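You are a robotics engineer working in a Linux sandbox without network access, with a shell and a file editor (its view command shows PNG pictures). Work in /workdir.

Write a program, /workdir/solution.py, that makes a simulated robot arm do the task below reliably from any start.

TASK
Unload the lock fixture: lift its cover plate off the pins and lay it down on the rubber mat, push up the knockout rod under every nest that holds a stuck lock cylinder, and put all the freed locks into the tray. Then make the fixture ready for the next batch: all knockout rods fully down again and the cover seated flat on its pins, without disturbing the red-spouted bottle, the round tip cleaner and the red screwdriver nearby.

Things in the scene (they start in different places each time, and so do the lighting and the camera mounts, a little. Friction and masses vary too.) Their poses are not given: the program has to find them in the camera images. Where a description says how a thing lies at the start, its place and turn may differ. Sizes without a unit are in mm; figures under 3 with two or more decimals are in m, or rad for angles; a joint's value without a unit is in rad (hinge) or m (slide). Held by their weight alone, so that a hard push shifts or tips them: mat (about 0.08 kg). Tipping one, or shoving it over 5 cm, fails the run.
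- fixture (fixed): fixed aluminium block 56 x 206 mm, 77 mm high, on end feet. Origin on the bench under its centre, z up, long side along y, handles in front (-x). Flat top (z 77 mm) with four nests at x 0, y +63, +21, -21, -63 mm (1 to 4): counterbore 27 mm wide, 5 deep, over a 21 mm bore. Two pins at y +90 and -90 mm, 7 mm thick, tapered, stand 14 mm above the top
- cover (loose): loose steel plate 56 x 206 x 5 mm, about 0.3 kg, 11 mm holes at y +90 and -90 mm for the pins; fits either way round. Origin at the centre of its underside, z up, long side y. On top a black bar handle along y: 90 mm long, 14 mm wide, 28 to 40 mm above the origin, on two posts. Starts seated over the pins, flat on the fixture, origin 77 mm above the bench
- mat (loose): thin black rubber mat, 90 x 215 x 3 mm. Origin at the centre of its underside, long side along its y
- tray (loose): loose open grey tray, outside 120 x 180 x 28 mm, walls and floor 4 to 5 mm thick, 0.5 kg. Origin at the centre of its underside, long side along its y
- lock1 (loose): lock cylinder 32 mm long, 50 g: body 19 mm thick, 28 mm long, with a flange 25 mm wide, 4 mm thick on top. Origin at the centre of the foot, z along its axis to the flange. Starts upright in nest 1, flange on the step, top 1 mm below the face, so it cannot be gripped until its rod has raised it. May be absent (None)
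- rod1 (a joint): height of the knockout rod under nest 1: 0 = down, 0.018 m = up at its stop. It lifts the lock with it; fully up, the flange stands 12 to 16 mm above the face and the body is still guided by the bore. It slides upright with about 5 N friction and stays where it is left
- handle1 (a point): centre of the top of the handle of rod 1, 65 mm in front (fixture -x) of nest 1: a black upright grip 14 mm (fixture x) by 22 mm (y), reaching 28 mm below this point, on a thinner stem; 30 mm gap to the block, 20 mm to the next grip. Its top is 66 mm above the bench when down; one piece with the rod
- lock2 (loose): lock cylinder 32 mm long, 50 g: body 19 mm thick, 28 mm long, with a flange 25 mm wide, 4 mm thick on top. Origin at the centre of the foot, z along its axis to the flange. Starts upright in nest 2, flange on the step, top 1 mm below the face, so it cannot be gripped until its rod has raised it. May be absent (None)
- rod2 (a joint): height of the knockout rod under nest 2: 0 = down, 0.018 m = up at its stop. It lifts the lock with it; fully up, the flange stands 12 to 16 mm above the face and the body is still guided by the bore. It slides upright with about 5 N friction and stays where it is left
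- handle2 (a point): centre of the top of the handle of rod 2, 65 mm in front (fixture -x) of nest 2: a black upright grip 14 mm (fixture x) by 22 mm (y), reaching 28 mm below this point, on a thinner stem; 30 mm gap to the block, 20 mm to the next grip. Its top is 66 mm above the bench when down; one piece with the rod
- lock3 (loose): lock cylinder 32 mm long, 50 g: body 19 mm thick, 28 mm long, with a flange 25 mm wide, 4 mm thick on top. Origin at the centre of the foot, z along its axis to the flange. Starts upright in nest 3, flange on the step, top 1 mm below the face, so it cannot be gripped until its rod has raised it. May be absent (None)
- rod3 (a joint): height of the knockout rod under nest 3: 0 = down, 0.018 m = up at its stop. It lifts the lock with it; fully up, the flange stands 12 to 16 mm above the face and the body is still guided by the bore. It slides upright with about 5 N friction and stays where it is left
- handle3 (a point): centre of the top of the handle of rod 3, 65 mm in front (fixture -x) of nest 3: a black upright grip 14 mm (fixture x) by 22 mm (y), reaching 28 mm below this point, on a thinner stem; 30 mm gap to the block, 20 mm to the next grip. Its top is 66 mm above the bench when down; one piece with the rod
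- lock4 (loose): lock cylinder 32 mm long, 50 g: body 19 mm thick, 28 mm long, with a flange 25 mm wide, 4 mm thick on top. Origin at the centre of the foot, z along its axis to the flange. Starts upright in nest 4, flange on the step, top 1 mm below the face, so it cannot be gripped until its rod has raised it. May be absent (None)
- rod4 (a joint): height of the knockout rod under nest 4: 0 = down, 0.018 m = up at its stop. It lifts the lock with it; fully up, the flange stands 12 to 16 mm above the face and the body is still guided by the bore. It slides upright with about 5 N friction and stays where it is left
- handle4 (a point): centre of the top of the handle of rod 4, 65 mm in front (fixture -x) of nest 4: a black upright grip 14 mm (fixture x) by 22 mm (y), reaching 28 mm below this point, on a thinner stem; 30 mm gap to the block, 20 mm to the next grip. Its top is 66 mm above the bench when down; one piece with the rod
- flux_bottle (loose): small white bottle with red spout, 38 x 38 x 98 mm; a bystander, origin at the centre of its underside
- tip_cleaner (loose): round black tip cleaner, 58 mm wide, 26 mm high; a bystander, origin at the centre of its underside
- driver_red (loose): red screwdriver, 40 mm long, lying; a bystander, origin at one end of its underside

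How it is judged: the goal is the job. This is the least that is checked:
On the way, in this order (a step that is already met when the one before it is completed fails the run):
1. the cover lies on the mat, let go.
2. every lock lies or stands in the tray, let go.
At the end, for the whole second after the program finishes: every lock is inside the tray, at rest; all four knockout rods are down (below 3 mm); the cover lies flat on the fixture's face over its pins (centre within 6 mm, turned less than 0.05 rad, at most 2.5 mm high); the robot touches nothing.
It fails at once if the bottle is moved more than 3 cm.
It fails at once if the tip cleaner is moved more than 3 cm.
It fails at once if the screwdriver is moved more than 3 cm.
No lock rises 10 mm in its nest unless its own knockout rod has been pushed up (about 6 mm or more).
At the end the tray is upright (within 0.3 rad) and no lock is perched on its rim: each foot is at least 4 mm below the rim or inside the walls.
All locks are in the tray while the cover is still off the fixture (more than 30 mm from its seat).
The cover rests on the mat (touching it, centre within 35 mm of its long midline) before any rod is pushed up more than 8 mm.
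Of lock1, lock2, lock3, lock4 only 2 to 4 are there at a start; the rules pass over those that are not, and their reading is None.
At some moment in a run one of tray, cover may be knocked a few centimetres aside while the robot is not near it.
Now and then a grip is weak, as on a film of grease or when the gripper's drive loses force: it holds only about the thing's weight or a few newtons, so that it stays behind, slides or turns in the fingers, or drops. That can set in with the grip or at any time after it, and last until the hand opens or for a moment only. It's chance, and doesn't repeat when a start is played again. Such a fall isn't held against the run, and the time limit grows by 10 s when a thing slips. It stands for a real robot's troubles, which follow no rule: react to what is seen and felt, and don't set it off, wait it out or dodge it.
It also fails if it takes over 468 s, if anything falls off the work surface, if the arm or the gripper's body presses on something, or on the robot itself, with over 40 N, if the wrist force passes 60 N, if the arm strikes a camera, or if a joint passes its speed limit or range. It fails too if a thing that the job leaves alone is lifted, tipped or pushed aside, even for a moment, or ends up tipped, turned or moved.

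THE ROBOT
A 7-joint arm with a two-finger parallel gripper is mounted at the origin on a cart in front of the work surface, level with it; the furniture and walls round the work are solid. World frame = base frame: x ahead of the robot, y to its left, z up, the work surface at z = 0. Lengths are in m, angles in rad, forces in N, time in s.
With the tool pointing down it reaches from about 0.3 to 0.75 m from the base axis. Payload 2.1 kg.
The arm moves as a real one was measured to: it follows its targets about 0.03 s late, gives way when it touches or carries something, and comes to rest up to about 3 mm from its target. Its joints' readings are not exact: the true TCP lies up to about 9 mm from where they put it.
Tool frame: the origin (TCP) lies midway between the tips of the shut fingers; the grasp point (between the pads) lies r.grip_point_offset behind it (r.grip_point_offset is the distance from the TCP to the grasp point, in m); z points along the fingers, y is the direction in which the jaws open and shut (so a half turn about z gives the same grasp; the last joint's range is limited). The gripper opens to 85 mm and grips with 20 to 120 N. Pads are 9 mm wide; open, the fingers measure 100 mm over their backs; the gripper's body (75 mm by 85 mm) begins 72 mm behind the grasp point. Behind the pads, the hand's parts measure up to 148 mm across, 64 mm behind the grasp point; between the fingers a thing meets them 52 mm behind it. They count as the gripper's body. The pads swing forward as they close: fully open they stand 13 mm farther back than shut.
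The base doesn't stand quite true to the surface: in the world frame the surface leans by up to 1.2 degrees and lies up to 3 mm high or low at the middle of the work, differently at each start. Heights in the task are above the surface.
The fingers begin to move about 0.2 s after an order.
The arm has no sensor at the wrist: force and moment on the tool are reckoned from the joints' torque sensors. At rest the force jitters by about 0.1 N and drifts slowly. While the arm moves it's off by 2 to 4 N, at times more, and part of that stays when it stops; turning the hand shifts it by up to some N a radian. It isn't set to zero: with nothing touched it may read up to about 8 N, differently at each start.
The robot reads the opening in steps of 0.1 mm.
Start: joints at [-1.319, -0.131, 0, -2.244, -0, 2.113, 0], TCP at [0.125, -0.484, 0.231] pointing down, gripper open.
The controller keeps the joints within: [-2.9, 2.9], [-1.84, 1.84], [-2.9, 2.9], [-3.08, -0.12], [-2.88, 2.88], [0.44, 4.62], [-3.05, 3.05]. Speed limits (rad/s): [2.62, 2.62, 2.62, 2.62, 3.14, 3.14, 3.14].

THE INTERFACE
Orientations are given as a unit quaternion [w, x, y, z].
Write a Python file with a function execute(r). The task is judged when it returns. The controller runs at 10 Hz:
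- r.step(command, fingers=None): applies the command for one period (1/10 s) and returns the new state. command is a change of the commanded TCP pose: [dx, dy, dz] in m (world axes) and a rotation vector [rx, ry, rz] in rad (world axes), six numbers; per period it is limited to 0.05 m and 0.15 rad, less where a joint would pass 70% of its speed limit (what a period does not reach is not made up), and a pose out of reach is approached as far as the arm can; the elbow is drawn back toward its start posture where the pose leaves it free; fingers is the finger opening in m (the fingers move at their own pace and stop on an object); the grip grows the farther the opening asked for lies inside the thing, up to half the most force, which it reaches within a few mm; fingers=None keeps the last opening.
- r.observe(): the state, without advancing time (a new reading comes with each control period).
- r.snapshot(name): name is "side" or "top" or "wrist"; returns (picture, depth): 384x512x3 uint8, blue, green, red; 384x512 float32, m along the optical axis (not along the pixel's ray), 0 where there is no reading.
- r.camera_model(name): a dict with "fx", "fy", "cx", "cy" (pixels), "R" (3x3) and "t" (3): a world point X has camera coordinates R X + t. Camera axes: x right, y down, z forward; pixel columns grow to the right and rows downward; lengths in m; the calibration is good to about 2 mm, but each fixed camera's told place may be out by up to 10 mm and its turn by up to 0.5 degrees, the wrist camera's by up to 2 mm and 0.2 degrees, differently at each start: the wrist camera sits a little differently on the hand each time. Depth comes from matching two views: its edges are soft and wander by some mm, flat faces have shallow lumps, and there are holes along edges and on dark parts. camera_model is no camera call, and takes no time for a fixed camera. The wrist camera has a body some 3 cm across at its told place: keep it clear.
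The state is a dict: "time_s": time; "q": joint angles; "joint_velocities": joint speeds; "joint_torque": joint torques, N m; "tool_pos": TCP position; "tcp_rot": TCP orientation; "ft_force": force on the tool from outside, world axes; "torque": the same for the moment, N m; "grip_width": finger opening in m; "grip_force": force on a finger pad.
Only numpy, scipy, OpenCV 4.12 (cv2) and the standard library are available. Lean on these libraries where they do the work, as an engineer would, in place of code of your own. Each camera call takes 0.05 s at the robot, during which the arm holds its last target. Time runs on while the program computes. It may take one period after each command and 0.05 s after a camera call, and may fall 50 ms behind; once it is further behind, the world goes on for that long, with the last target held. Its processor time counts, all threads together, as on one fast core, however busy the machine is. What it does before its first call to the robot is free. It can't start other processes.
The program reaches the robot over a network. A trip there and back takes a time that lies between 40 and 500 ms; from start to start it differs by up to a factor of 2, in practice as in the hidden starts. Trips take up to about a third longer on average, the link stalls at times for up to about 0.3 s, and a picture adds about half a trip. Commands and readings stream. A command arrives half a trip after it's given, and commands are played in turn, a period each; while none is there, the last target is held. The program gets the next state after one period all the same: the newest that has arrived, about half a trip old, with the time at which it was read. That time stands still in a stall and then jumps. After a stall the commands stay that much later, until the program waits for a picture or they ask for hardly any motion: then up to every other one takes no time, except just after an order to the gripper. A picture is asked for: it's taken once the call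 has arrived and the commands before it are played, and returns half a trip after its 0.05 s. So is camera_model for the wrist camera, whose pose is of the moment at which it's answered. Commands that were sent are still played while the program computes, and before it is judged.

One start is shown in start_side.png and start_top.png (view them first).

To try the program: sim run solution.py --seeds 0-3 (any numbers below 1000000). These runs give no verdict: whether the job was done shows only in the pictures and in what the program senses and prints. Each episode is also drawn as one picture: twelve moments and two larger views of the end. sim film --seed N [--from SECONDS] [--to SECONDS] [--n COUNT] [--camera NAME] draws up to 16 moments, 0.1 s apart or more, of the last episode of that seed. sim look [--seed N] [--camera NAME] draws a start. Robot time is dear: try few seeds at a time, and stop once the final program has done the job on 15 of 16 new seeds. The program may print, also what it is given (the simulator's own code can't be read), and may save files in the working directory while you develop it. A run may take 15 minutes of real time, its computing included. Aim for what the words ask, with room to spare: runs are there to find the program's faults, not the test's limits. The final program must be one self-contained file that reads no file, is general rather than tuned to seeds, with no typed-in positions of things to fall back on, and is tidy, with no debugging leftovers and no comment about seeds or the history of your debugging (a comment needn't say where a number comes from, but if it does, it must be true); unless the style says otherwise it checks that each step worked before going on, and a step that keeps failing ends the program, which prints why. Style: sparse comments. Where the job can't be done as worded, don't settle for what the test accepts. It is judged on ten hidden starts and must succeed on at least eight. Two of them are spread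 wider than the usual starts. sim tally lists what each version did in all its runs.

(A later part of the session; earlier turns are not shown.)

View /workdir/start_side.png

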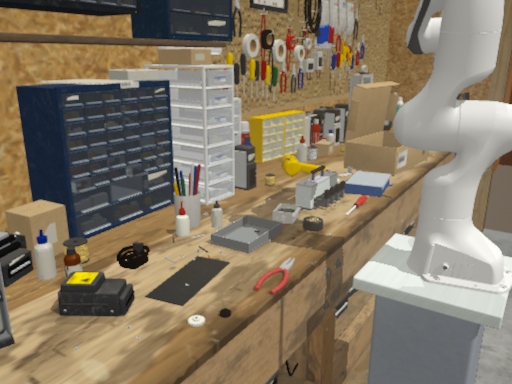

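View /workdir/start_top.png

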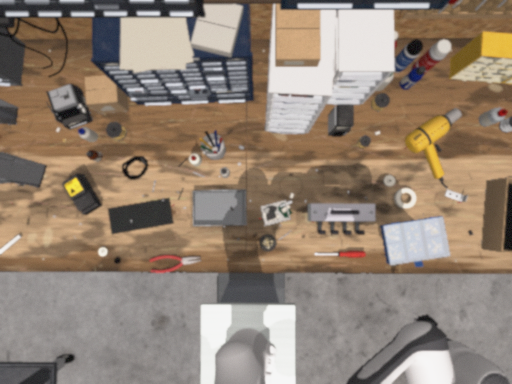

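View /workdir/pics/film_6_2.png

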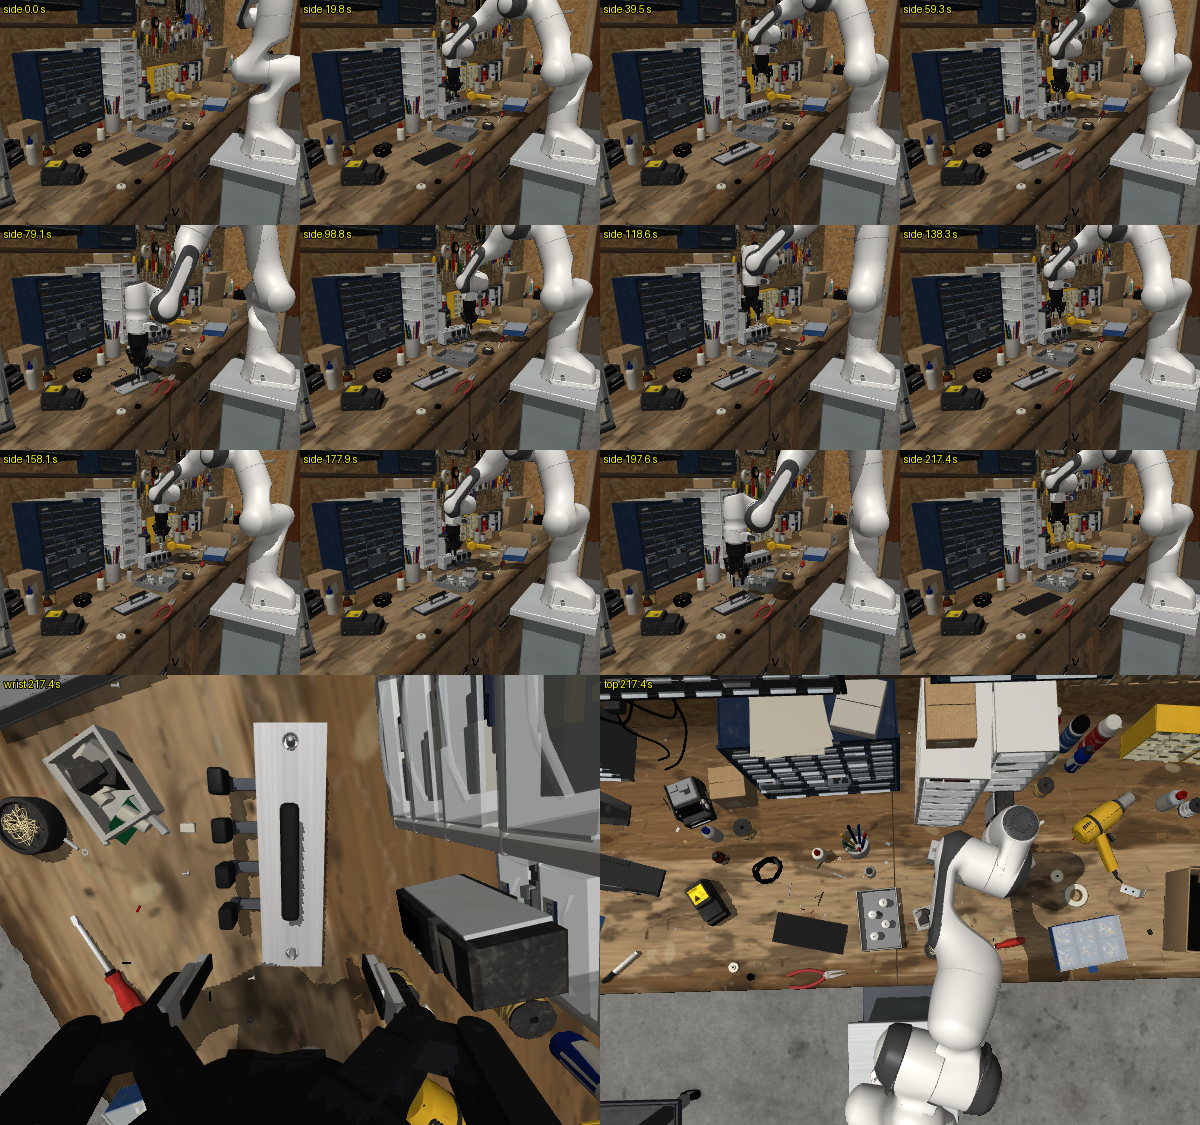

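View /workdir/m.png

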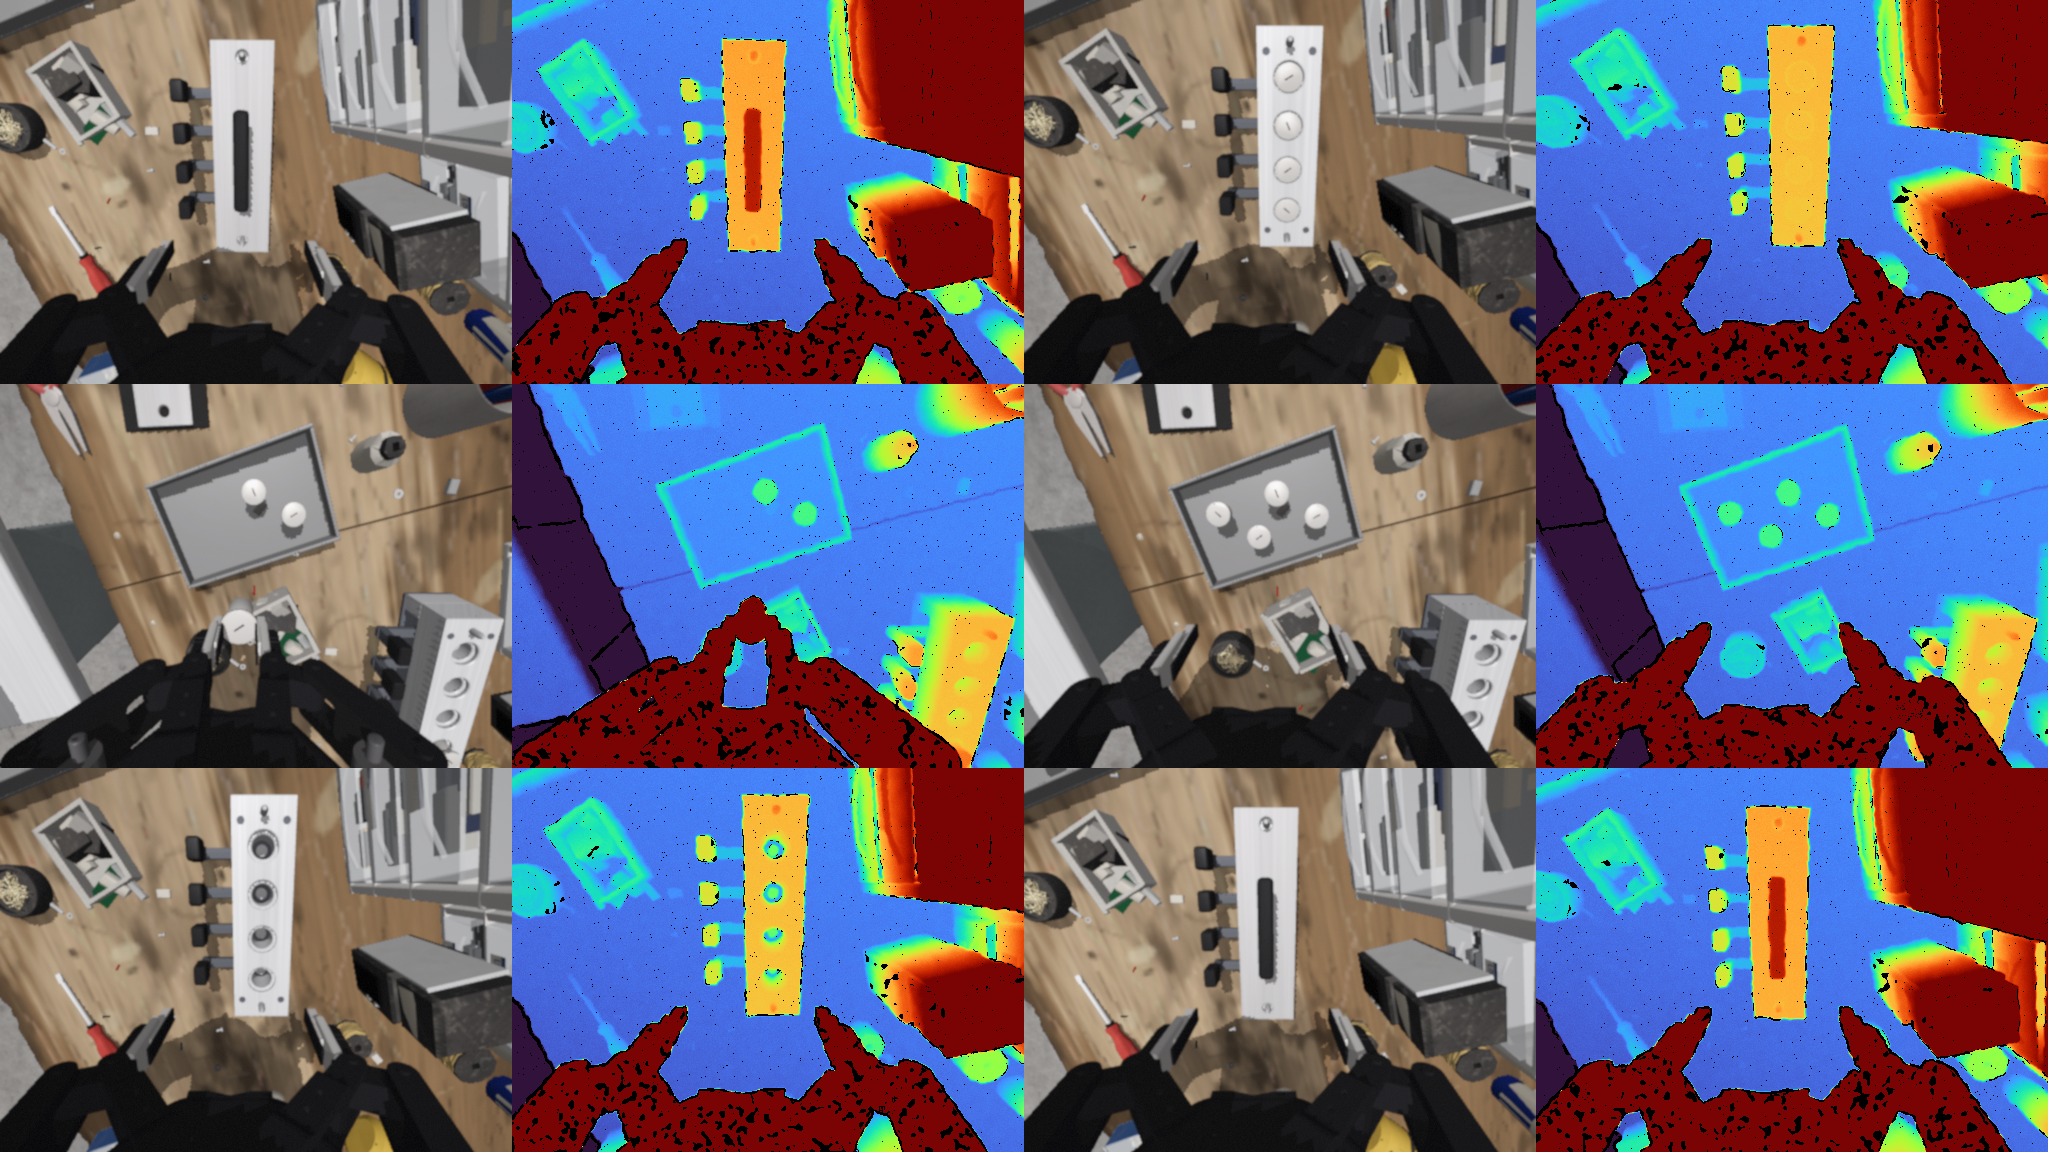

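```bash
cd /workdir; cat >> dbg.py <<'E'
_init=Arm.__init__
class _Spy:
    def __init__(s,r): s.r=r; s.f=1; s.n=0; s.last=None
    def __getattr__(s,k): return getattr(s.r,k)
    def step(s,c,f=None):
        if f is not None:
            if f!=s.f: s.n=0; s.last=None
            s.f=f
        s.n+=1; st=s.r.step(c,f)
        if s.f==0 and s.n>14:
            cur=(st['grip_width']*1e3,st['grip_force'])
            if (s.last is None and cur[1]<50 and cur[0]>3) or (s.last and (abs(cur[0]-s.last[0])>1.5 or abs(cur[1]-s.last[1])>15)):
                print('   !grip %.1f w %.1f gf %.0f'%(st['time_s'],*cur),(st['tool_pos']*1e3).round())
            s.last=cur
        return st
def _i(self,r): _init(self,_Spy(r))
Arm.__init__=_i
E
cat solution.py dbg.py > dev.py; sim run dev.py --seeds 3-6 > log1.txt; cut -c1-190 log1.txt | grep -v -e ' lower ' -e 'put_cover (True' -e 'put_lock (True' -e 'grip_lock (True'
```

```text
seed 3: ran (100.62 s, 14.49 s of it while the program computed)
  peaks (forces smoothed over 0.04 s; joint_speed as a share of its limit): {'wrist_N': 21.12, 'joint_speed': 0.32}
  printed:
    TAG 2004
    [0][1][2]   7.8 locate_tray (<[496.  301.    4.1] yaw 32.00 n [-1.34 -0.34]>, 0)
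    [3]  10.2 locate_mat <[440.  140.    4.4] yaw 34.00 n [-1.36 -0.44]>
    [4]  13.0 locate_cover (<[ 548.1 -253.1   84.2] yaw -1.63 n [-1.37 -0.26]>, 'rel face', <[ 1.2 10.9  8.6] yaw 0.37 n [-0.38 -0.28]>, 'rel mat', array([-128., -387.,   80.]))
      18.3 grip_cover (True, 'w 11.3 gf 60')
    [5]   held <[-0.5  0.3  9.5] yaw -90.00 n [-0.06 -0.05]>
    [6]  30.3 locate_cover (<[438.2 139.5   9.1] yaw 33.62 n [-1.35 -0.28]>, 'rel face', <[-122.8  389.   -69.1] yaw 35.23 n [ 0.03 -0.02]>, 'rel mat', array([-2.,  1.,  5.]))
    [7]  33.7 inspect (<[ 548.4 -253.1   79. ] yaw -1.73 n [-1.5  -0.21]>, array([ -0.7,  -0.8,  -0.7, -34.5]), array([ 0.2,  0.4,  0.3, -0.1]))
    3 locks in the fixture
    [8][9]the cover has been knocked aside
    [10]  46.6 locate_mat <[441.  138.3   4.1] yaw 33.00 n [-1.37 -0.4 ]>
    [11][12][13][14][15][16][17][18][19][20][21][22]stopped: could not find the cover lying handle up in 6 tries
seed 4: ran (166.5 s, 8.21 s of it while the program computed)
  peaks (forces smoothed over 0.04 s; joint_speed as a share of its limit): {'wrist_N': 18.62, 'joint_speed': 0.37}
  printed:
    TAG 0ced
    [0][1][2]   9.9 locate_tray (<[438.  372.    7.1] yaw -27.00 n [0.38 0.05]>, 0)
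    [3]  12.9 locate_mat <[494.   83.9  10. ] yaw 3.00 n [0.35 0.19]>
    [4]  15.9 locate_cover (<[ 596.2 -252.    89.7] yaw -14.54 n [0.28 0.2 ]>, 'rel face', <[14.2  3.3 21.8] yaw -0.54 n [-0.68 -0.06]>, 'rel mat', array([  84., -341.,   79.]))
      23.1 grip_cover (True, 'w 11.4 gf 60')
    [5]   held <[0.2 0.4 9.9] yaw -90.13 n [0.01 0.02]>
    [6]  36.2 locate_cover (<[492.6  83.8  14.9] yaw 2.87 n [0.35 0.16]>, 'rel face', <[-184.2  299.5  -69.1] yaw 17.40 n [ 0.08 -0.02]>, 'rel mat', array([-1., -0.,  5.]))
    [7]  39.8 inspect (<[ 596.1 -252.2   84.6] yaw -14.48 n [0.24 0.15]>, array([-34.9,  -0.7,  -0.8,  -0.6]), array([0.3, 0.3, 0.5, 0.5]))
    3 locks in the fixture
    [8][9][10][11]  67.3 inspect (<[ 596.1 -252.3   84.9] yaw -14.50 n [0.28 0.35]>, array([-35.2,  16. ,  15.9,  15.9]), array([ 0.1, 18.2, 17.9, 18.2]))
    [12]  77.7 locate_tray (<[438. 372.   7.] yaw -28.00 n [0.41 0.02]>, 0)
    [13]  86.6 inspect (<[ 596.3 -251.9   84.7] yaw -14.47 n [0.29 0.27]>, array([-35.1, -18.2,  15.9,  15.9]), array([ 0. , 17.9, 17.9, 17.9]))
    [14]  96.1 locate_tray (<[438. 372.   7.] yaw -28.00 n [0.41 0.02]>, 1)
    [15] 105.2 inspect (<[ 596.3 -252.    84.8] yaw -14.45 n [0.24 0.26]>, array([-34.6, -17.9, -17.4,  16. ]), array([ 0.1, 18. , 17.8, 18.2]))
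    [16] 114.9 locate_tray (<[438. 372.   7.] yaw -28.00 n [0.41 0.02]>, 2)
    [17] 121.5 locate_tray (<[437.9 372.    7.1] yaw -28.00 n [ 0.45 -0.06]>, 3)
    [18] 125.8 inspect (<[ 596.2 -252.2   84.7] yaw -14.46 n [0.28 0.26]>, array([-34.8, -17.3, -17.4, -17.2]), array([ 0.1, 18. , 17.6, 18.1]))
    [19] 127.5 inspect (<[ 596.1 -252.1   84.6] yaw -14.47 n [0.36 0.26]>, array([-35.1, -17.3, -17.9, -17.5]), array([ 0.1, 17.7, 17.8, 17.8]))
    [20] 142.9 inspect (<[ 596.1 -252.3   84.9] yaw -14.50 n [0.3  0.33]>, array([-35.5, -35. , -34.7, -33.9]), array([ 0. ,  0.4, -0. ,  0.1]))
    [21] 145.8 locate_cover (<[492.6  83.6  14.8] yaw 2.90 n [0.44 0.21]>, 'rel face', <[-184.   299.8  -68.7] yaw 17.41 n [ 0.17 -0.08]>, 'rel mat', array([-1., -0.,  5.]))
     152.7 grip_cover (True, 'w 11.4 gf 59')
    [22]   held <[-0.4  0.3 10.3] yaw -89.95 n [0.08 0.32]>
    [23] 164.7 locate_cover (<[ 595.6 -252.3   89.9] yaw -14.63 n [0.26 0.3 ]>, 'rel face', <[-0.5 -0.2  5.1] yaw -0.13 n [-0.03 -0.04]>, 'rel mat', array([  83., -341.,   79.]))
    done: locks in the tray, rods down, cover seated
seed 5: ran (194.49 s, 10.12 s of it while the program computed)
  peaks (forces smoothed over 0.04 s; joint_speed as a share of its limit): {'wrist_N': 17.49, 'joint_speed': 0.34}
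  printed:
    TAG 8b74
    [0][1][2]   8.4 locate_tray (<[473.  331.    8.7] yaw -11.00 n [-0.31 -1.16]>, 0)
    [3]  11.2 locate_mat <[530.   80.    7.4] yaw -3.00 n [-0.39 -1.09]>
    [4]  13.8 locate_cover (<[ 615.7 -240.5   81.7] yaw -9.30 n [-0.4  -1.03]>, 'rel face', <[10.4  6.9  8. ] yaw 0.71 n [-0.56 -0.06]>, 'rel mat', array([ 103., -314.,   80.]))
      19.1 grip_cover (True, 'w 11.4 gf 60')
    [5]   held <[-0.4 -0.1  9.5] yaw -89.86 n [-0.02  0.07]>
    [6]  31.4 locate_cover (<[528.6  79.9  12.2] yaw -3.05 n [-0.3 -1.1]>, 'rel face', <[-137.9  300.8  -69.6] yaw 6.25 n [ 0.11 -0.06]>, 'rel mat', array([-1., -0.,  5.]))
    [7]  34.5 inspect (<[ 615.7 -240.4   76.5] yaw -9.32 n [-0.54 -1.04]>, array([-0.8, -0.7, -0.8, -0.7]), array([0.5, 0.6, 0.6, 0.5]))
    4 locks in the fixture
    [8][9][10]the cover has been knocked aside
    [11]  56.1 locate_mat <[530.   80.    7.3] yaw -3.00 n [-0.38 -1.05]>
    [12][13]  60.4 locate_cover (<[528.6  80.1  12.2] yaw -3.00 n [-0.22 -1.06]>, 'rel face', <[-138.3  300.9  -69.3] yaw 6.32 n [0.32 0.04]>, 'rel mat', array([-1.,  0.,  5.]))
    [14][15]  79.0 inspect (<[ 615.7 -240.8   76.9] yaw -9.35 n [-0.5  -0.96]>, array([16.1, 16. , 16.1, 16. ]), array([18.2, 18.1, 18.1, 17.8]))
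    [16]  88.0 locate_tray (<[473.4 332.9   8.9] yaw -11.00 n [-0.31 -1.2 ]>, 0)
    [17]  96.5 inspect (<[ 615.8 -240.4   76.6] yaw -9.38 n [-0.55 -0.98]>, array([-18.5,  16. ,  16.1,  16.1]), array([18.1, 18.2, 18.1, 18. ]))
    [18] 106.6 locate_tray (<[473.4 333.    8.9] yaw -11.00 n [-0.31 -1.21]>, 1)
    [19] 114.7 inspect (<[ 615.9 -240.5   76.8] yaw -9.29 n [-0.45 -1.02]>, array([-19.4, -17.1,  16. ,  16.1]), array([18. , 18. , 18.1, 18. ]))
    [20] 123.5 locate_tray (<[473.4 333.    8.9] yaw -11.00 n [-0.31 -1.19]>, 2)
    [21] 131.5 inspect (<[ 615.8 -240.5   76.7] yaw -9.35 n [-0.51 -1.04]>, array([-18.1, -17.3, -17.3,  16.2]), array([17.9, 18.1, 17.9, 18.1]))
    [22] 140.5 locate_tray (<[473.4 333.    8.9] yaw -11.00 n [-0.31 -1.18]>, 3)
    [23] 146.7 locate_tray (<[473.4 333.    9. ] yaw -11.00 n [-0.28 -1.26]>, 4)
    [24] 150.6 inspect (<[ 615.9 -240.3   76.9] yaw -9.31 n [-0.53 -1.05]>, array([-18. , -17.5, -17.7, -16.6]), array([18.1, 18.1, 18.1, 17.9]))
    [25] 151.9 inspect (<[ 615.8 -240.3   76.6] yaw -9.27 n [-0.51 -1.01]>, array([-18.7, -17.2, -17.7, -17.4]), array([18.1, 17.9, 18. , 17.9]))
    [26] 169.8 inspect (<[ 615.7 -240.6   76.8] yaw -9.29 n [-0.54 -0.96]>, array([-35.6, -35. , -34.5, -33.5]), array([0.1, 0.3, 0.1, 0.1]))
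    [27][28] 174.4 locate_cover (<[549.   35.4  11.6] yaw -1.75 n [-0.36 -0.97]>, 'rel face', <[-110.9  260.4  -69.2] yaw 7.54 n [0.17 0.02]>, 'rel mat', array([ 21., -43.,   5.]))
     180.9 grip_cover (True, 'w 11.4 gf 59')
    [29]   held <[-1.  -0.1 10.1] yaw -89.89 n [0.26 0.05]>
    [30] 192.4 locate_cover (<[ 615.3 -240.8   81.9] yaw -9.31 n [-0.5  -0.95]>, 'rel face', <[-0.4 -0.2  5.1] yaw -0.02 n [0.03 0.02]>, 'rel mat', array([ 102., -314.,   80.]))
    done: locks in the tray, rods down, cover seated
seed 6: ran (170.34 s, 8.53 s of it while the program computed)
  peaks (forces smoothed over 0.04 s; joint_speed as a share of its limit): {'wrist_N': 17.91, 'joint_speed': 0.35}
  printed:
    TAG dd23
    [0][1][2]   8.1 locate_tray (<[440.4 384.1  11.3] yaw -79.00 n [ 0.58 -0.33]>, 0)
    [3]  10.7 locate_mat <[502.  144.3  12.4] yaw 10.00 n [ 0.52 -0.28]>
    [4]  13.8 locate_cover (<[ 607.9 -274.2   89.3] yaw -6.94 n [ 0.51 -0.17]>, 'rel face', <[2.7 2.  5.7] yaw -0.94 n [-0.2  -0.24]>, 'rel mat', array([  31., -430.,   80.]))
       !grip 19.7 w 12.4 gf 34 [ 609. -274.  101.]
      20.5 grip_cover (True, 'w 12.4 gf 34')
    [5]   held <[-0.9 -0.2 12. ] yaw -90.10 n [ 1.8 -0.1]>
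    [6]  32.4 locate_cover (<[500.2 144.1  17.3] yaw 10.04 n [ 0.54 -0.25]>, 'rel face', <[-156.8  402.   -69.2] yaw 16.98 n [ 0.04 -0.07]>, 'rel mat', array([-2.,  0.,  5.]))
    [7]  35.8 inspect (<[ 608.  -274.1   84.3] yaw -6.98 n [ 0.39 -0.19]>, array([ -0.6, -34.8,  -0.7,  -0.8]), array([0.2, 0.1, 0.5, 0.4]))
    3 locks in the fixture
    [8][9][10][11]  62.6 inspect (<[ 607.9 -274.4   84.6] yaw -6.98 n [ 0.47 -0.12]>, array([ 16.2, -34.7,  16. ,  16.2]), array([18.2, -0.1, 18.2, 18.1]))
    [12][13]  74.2 locate_tray (<[450.7 441.8  12.1] yaw -82.00 n [ 0.6  -0.47]>, 0)
    [14]  83.0 inspect (<[ 608.  -274.2   84.4] yaw -7.00 n [ 0.55 -0.15]>, array([-17.7, -35.1,  16.2,  16.1]), array([17.7, -0.3, 18.2, 17.9]))
    [15]  93.4 locate_tray (<[450.4 443.8  12. ] yaw -82.00 n [ 0.63 -0.48]>, 1)
    [16] 102.6 inspect (<[ 607.8 -274.3   84.5] yaw -6.95 n [ 0.45 -0.18]>, array([-17.8, -34.8, -17.5,  16.1]), array([17.9,  0. , 17.9, 18.1]))
    [17] 112.1 locate_tray (<[450.7 441.8  12. ] yaw -82.00 n [ 0.62 -0.47]>, 2)
    [18] 118.4 locate_tray (<[450.7 441.8  11.9] yaw -82.00 n [ 0.66 -0.51]>, 3)
    [19] 123.0 inspect (<[ 608.  -274.3   84.5] yaw -6.96 n [ 0.39 -0.18]>, array([-17.6, -34.9, -17.4, -17. ]), array([18. ,  0.1, 18.1, 17.9]))
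    [20] 124.5 inspect (<[ 607.9 -274.1   84.3] yaw -6.99 n [ 0.39 -0.14]>, array([-17.7, -35.2, -17.7, -17. ]), array([18. ,  0.1, 18.1, 17.9]))
    [21] 138.8 inspect (<[ 607.9 -274.3   84.5] yaw -7.00 n [ 0.52 -0.12]>, array([-36. , -35.8, -34.7, -34.3]), array([-0.1, -0. ,  0. ,  0.1]))
    [22] 141.7 locate_cover (<[500.2 143.9  17.2] yaw 9.99 n [ 0.51 -0.2 ]>, 'rel face', <[-157.2  401.9  -69.1] yaw 17.00 n [ 0.   -0.08]>, 'rel mat', array([-2., -0.,  5.]))
       !grip 147.1 w 12.6 gf 28 [501. 143.  33.]
     148.8 grip_cover (False, 'w 40.0 gf 0')
    [23] 151.2 locate_cover (<[500.4 144.   17.3] yaw 9.99 n [ 0.5  -0.27]>, 'rel face', <[-157.1  402.   -69.1] yaw 16.99 n [-0.   -0.16]>, 'rel mat', array([-2., -0.,  5.]))
     156.9 grip_cover (True, 'w 11.3 gf 59')
    [24]   held <[-0.4 -0.1 10.3] yaw -89.96 n [ 0.12 -0.1 ]>
    [25] 168.5 locate_cover (<[ 607.4 -274.3   89.6] yaw -6.98 n [ 0.52 -0.12]>, 'rel face', <[-0.5 -0.1  5. ] yaw 0.03 n [0.   0.01]>, 'rel mat', array([  30., -430.,   80.]))
    done: locks in the tray, rods down, cover seated
seed 3 drawn, picture: /workdir/pics/film_10_3.png
seed 4 drawn, picture: /workdir/pics/film_10_4.png
seed 5 drawn, picture: /workdir/pics/film_10_5.png
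seed 6 drawn, picture: /workdir/pics/film_10_6.png
4 run
```

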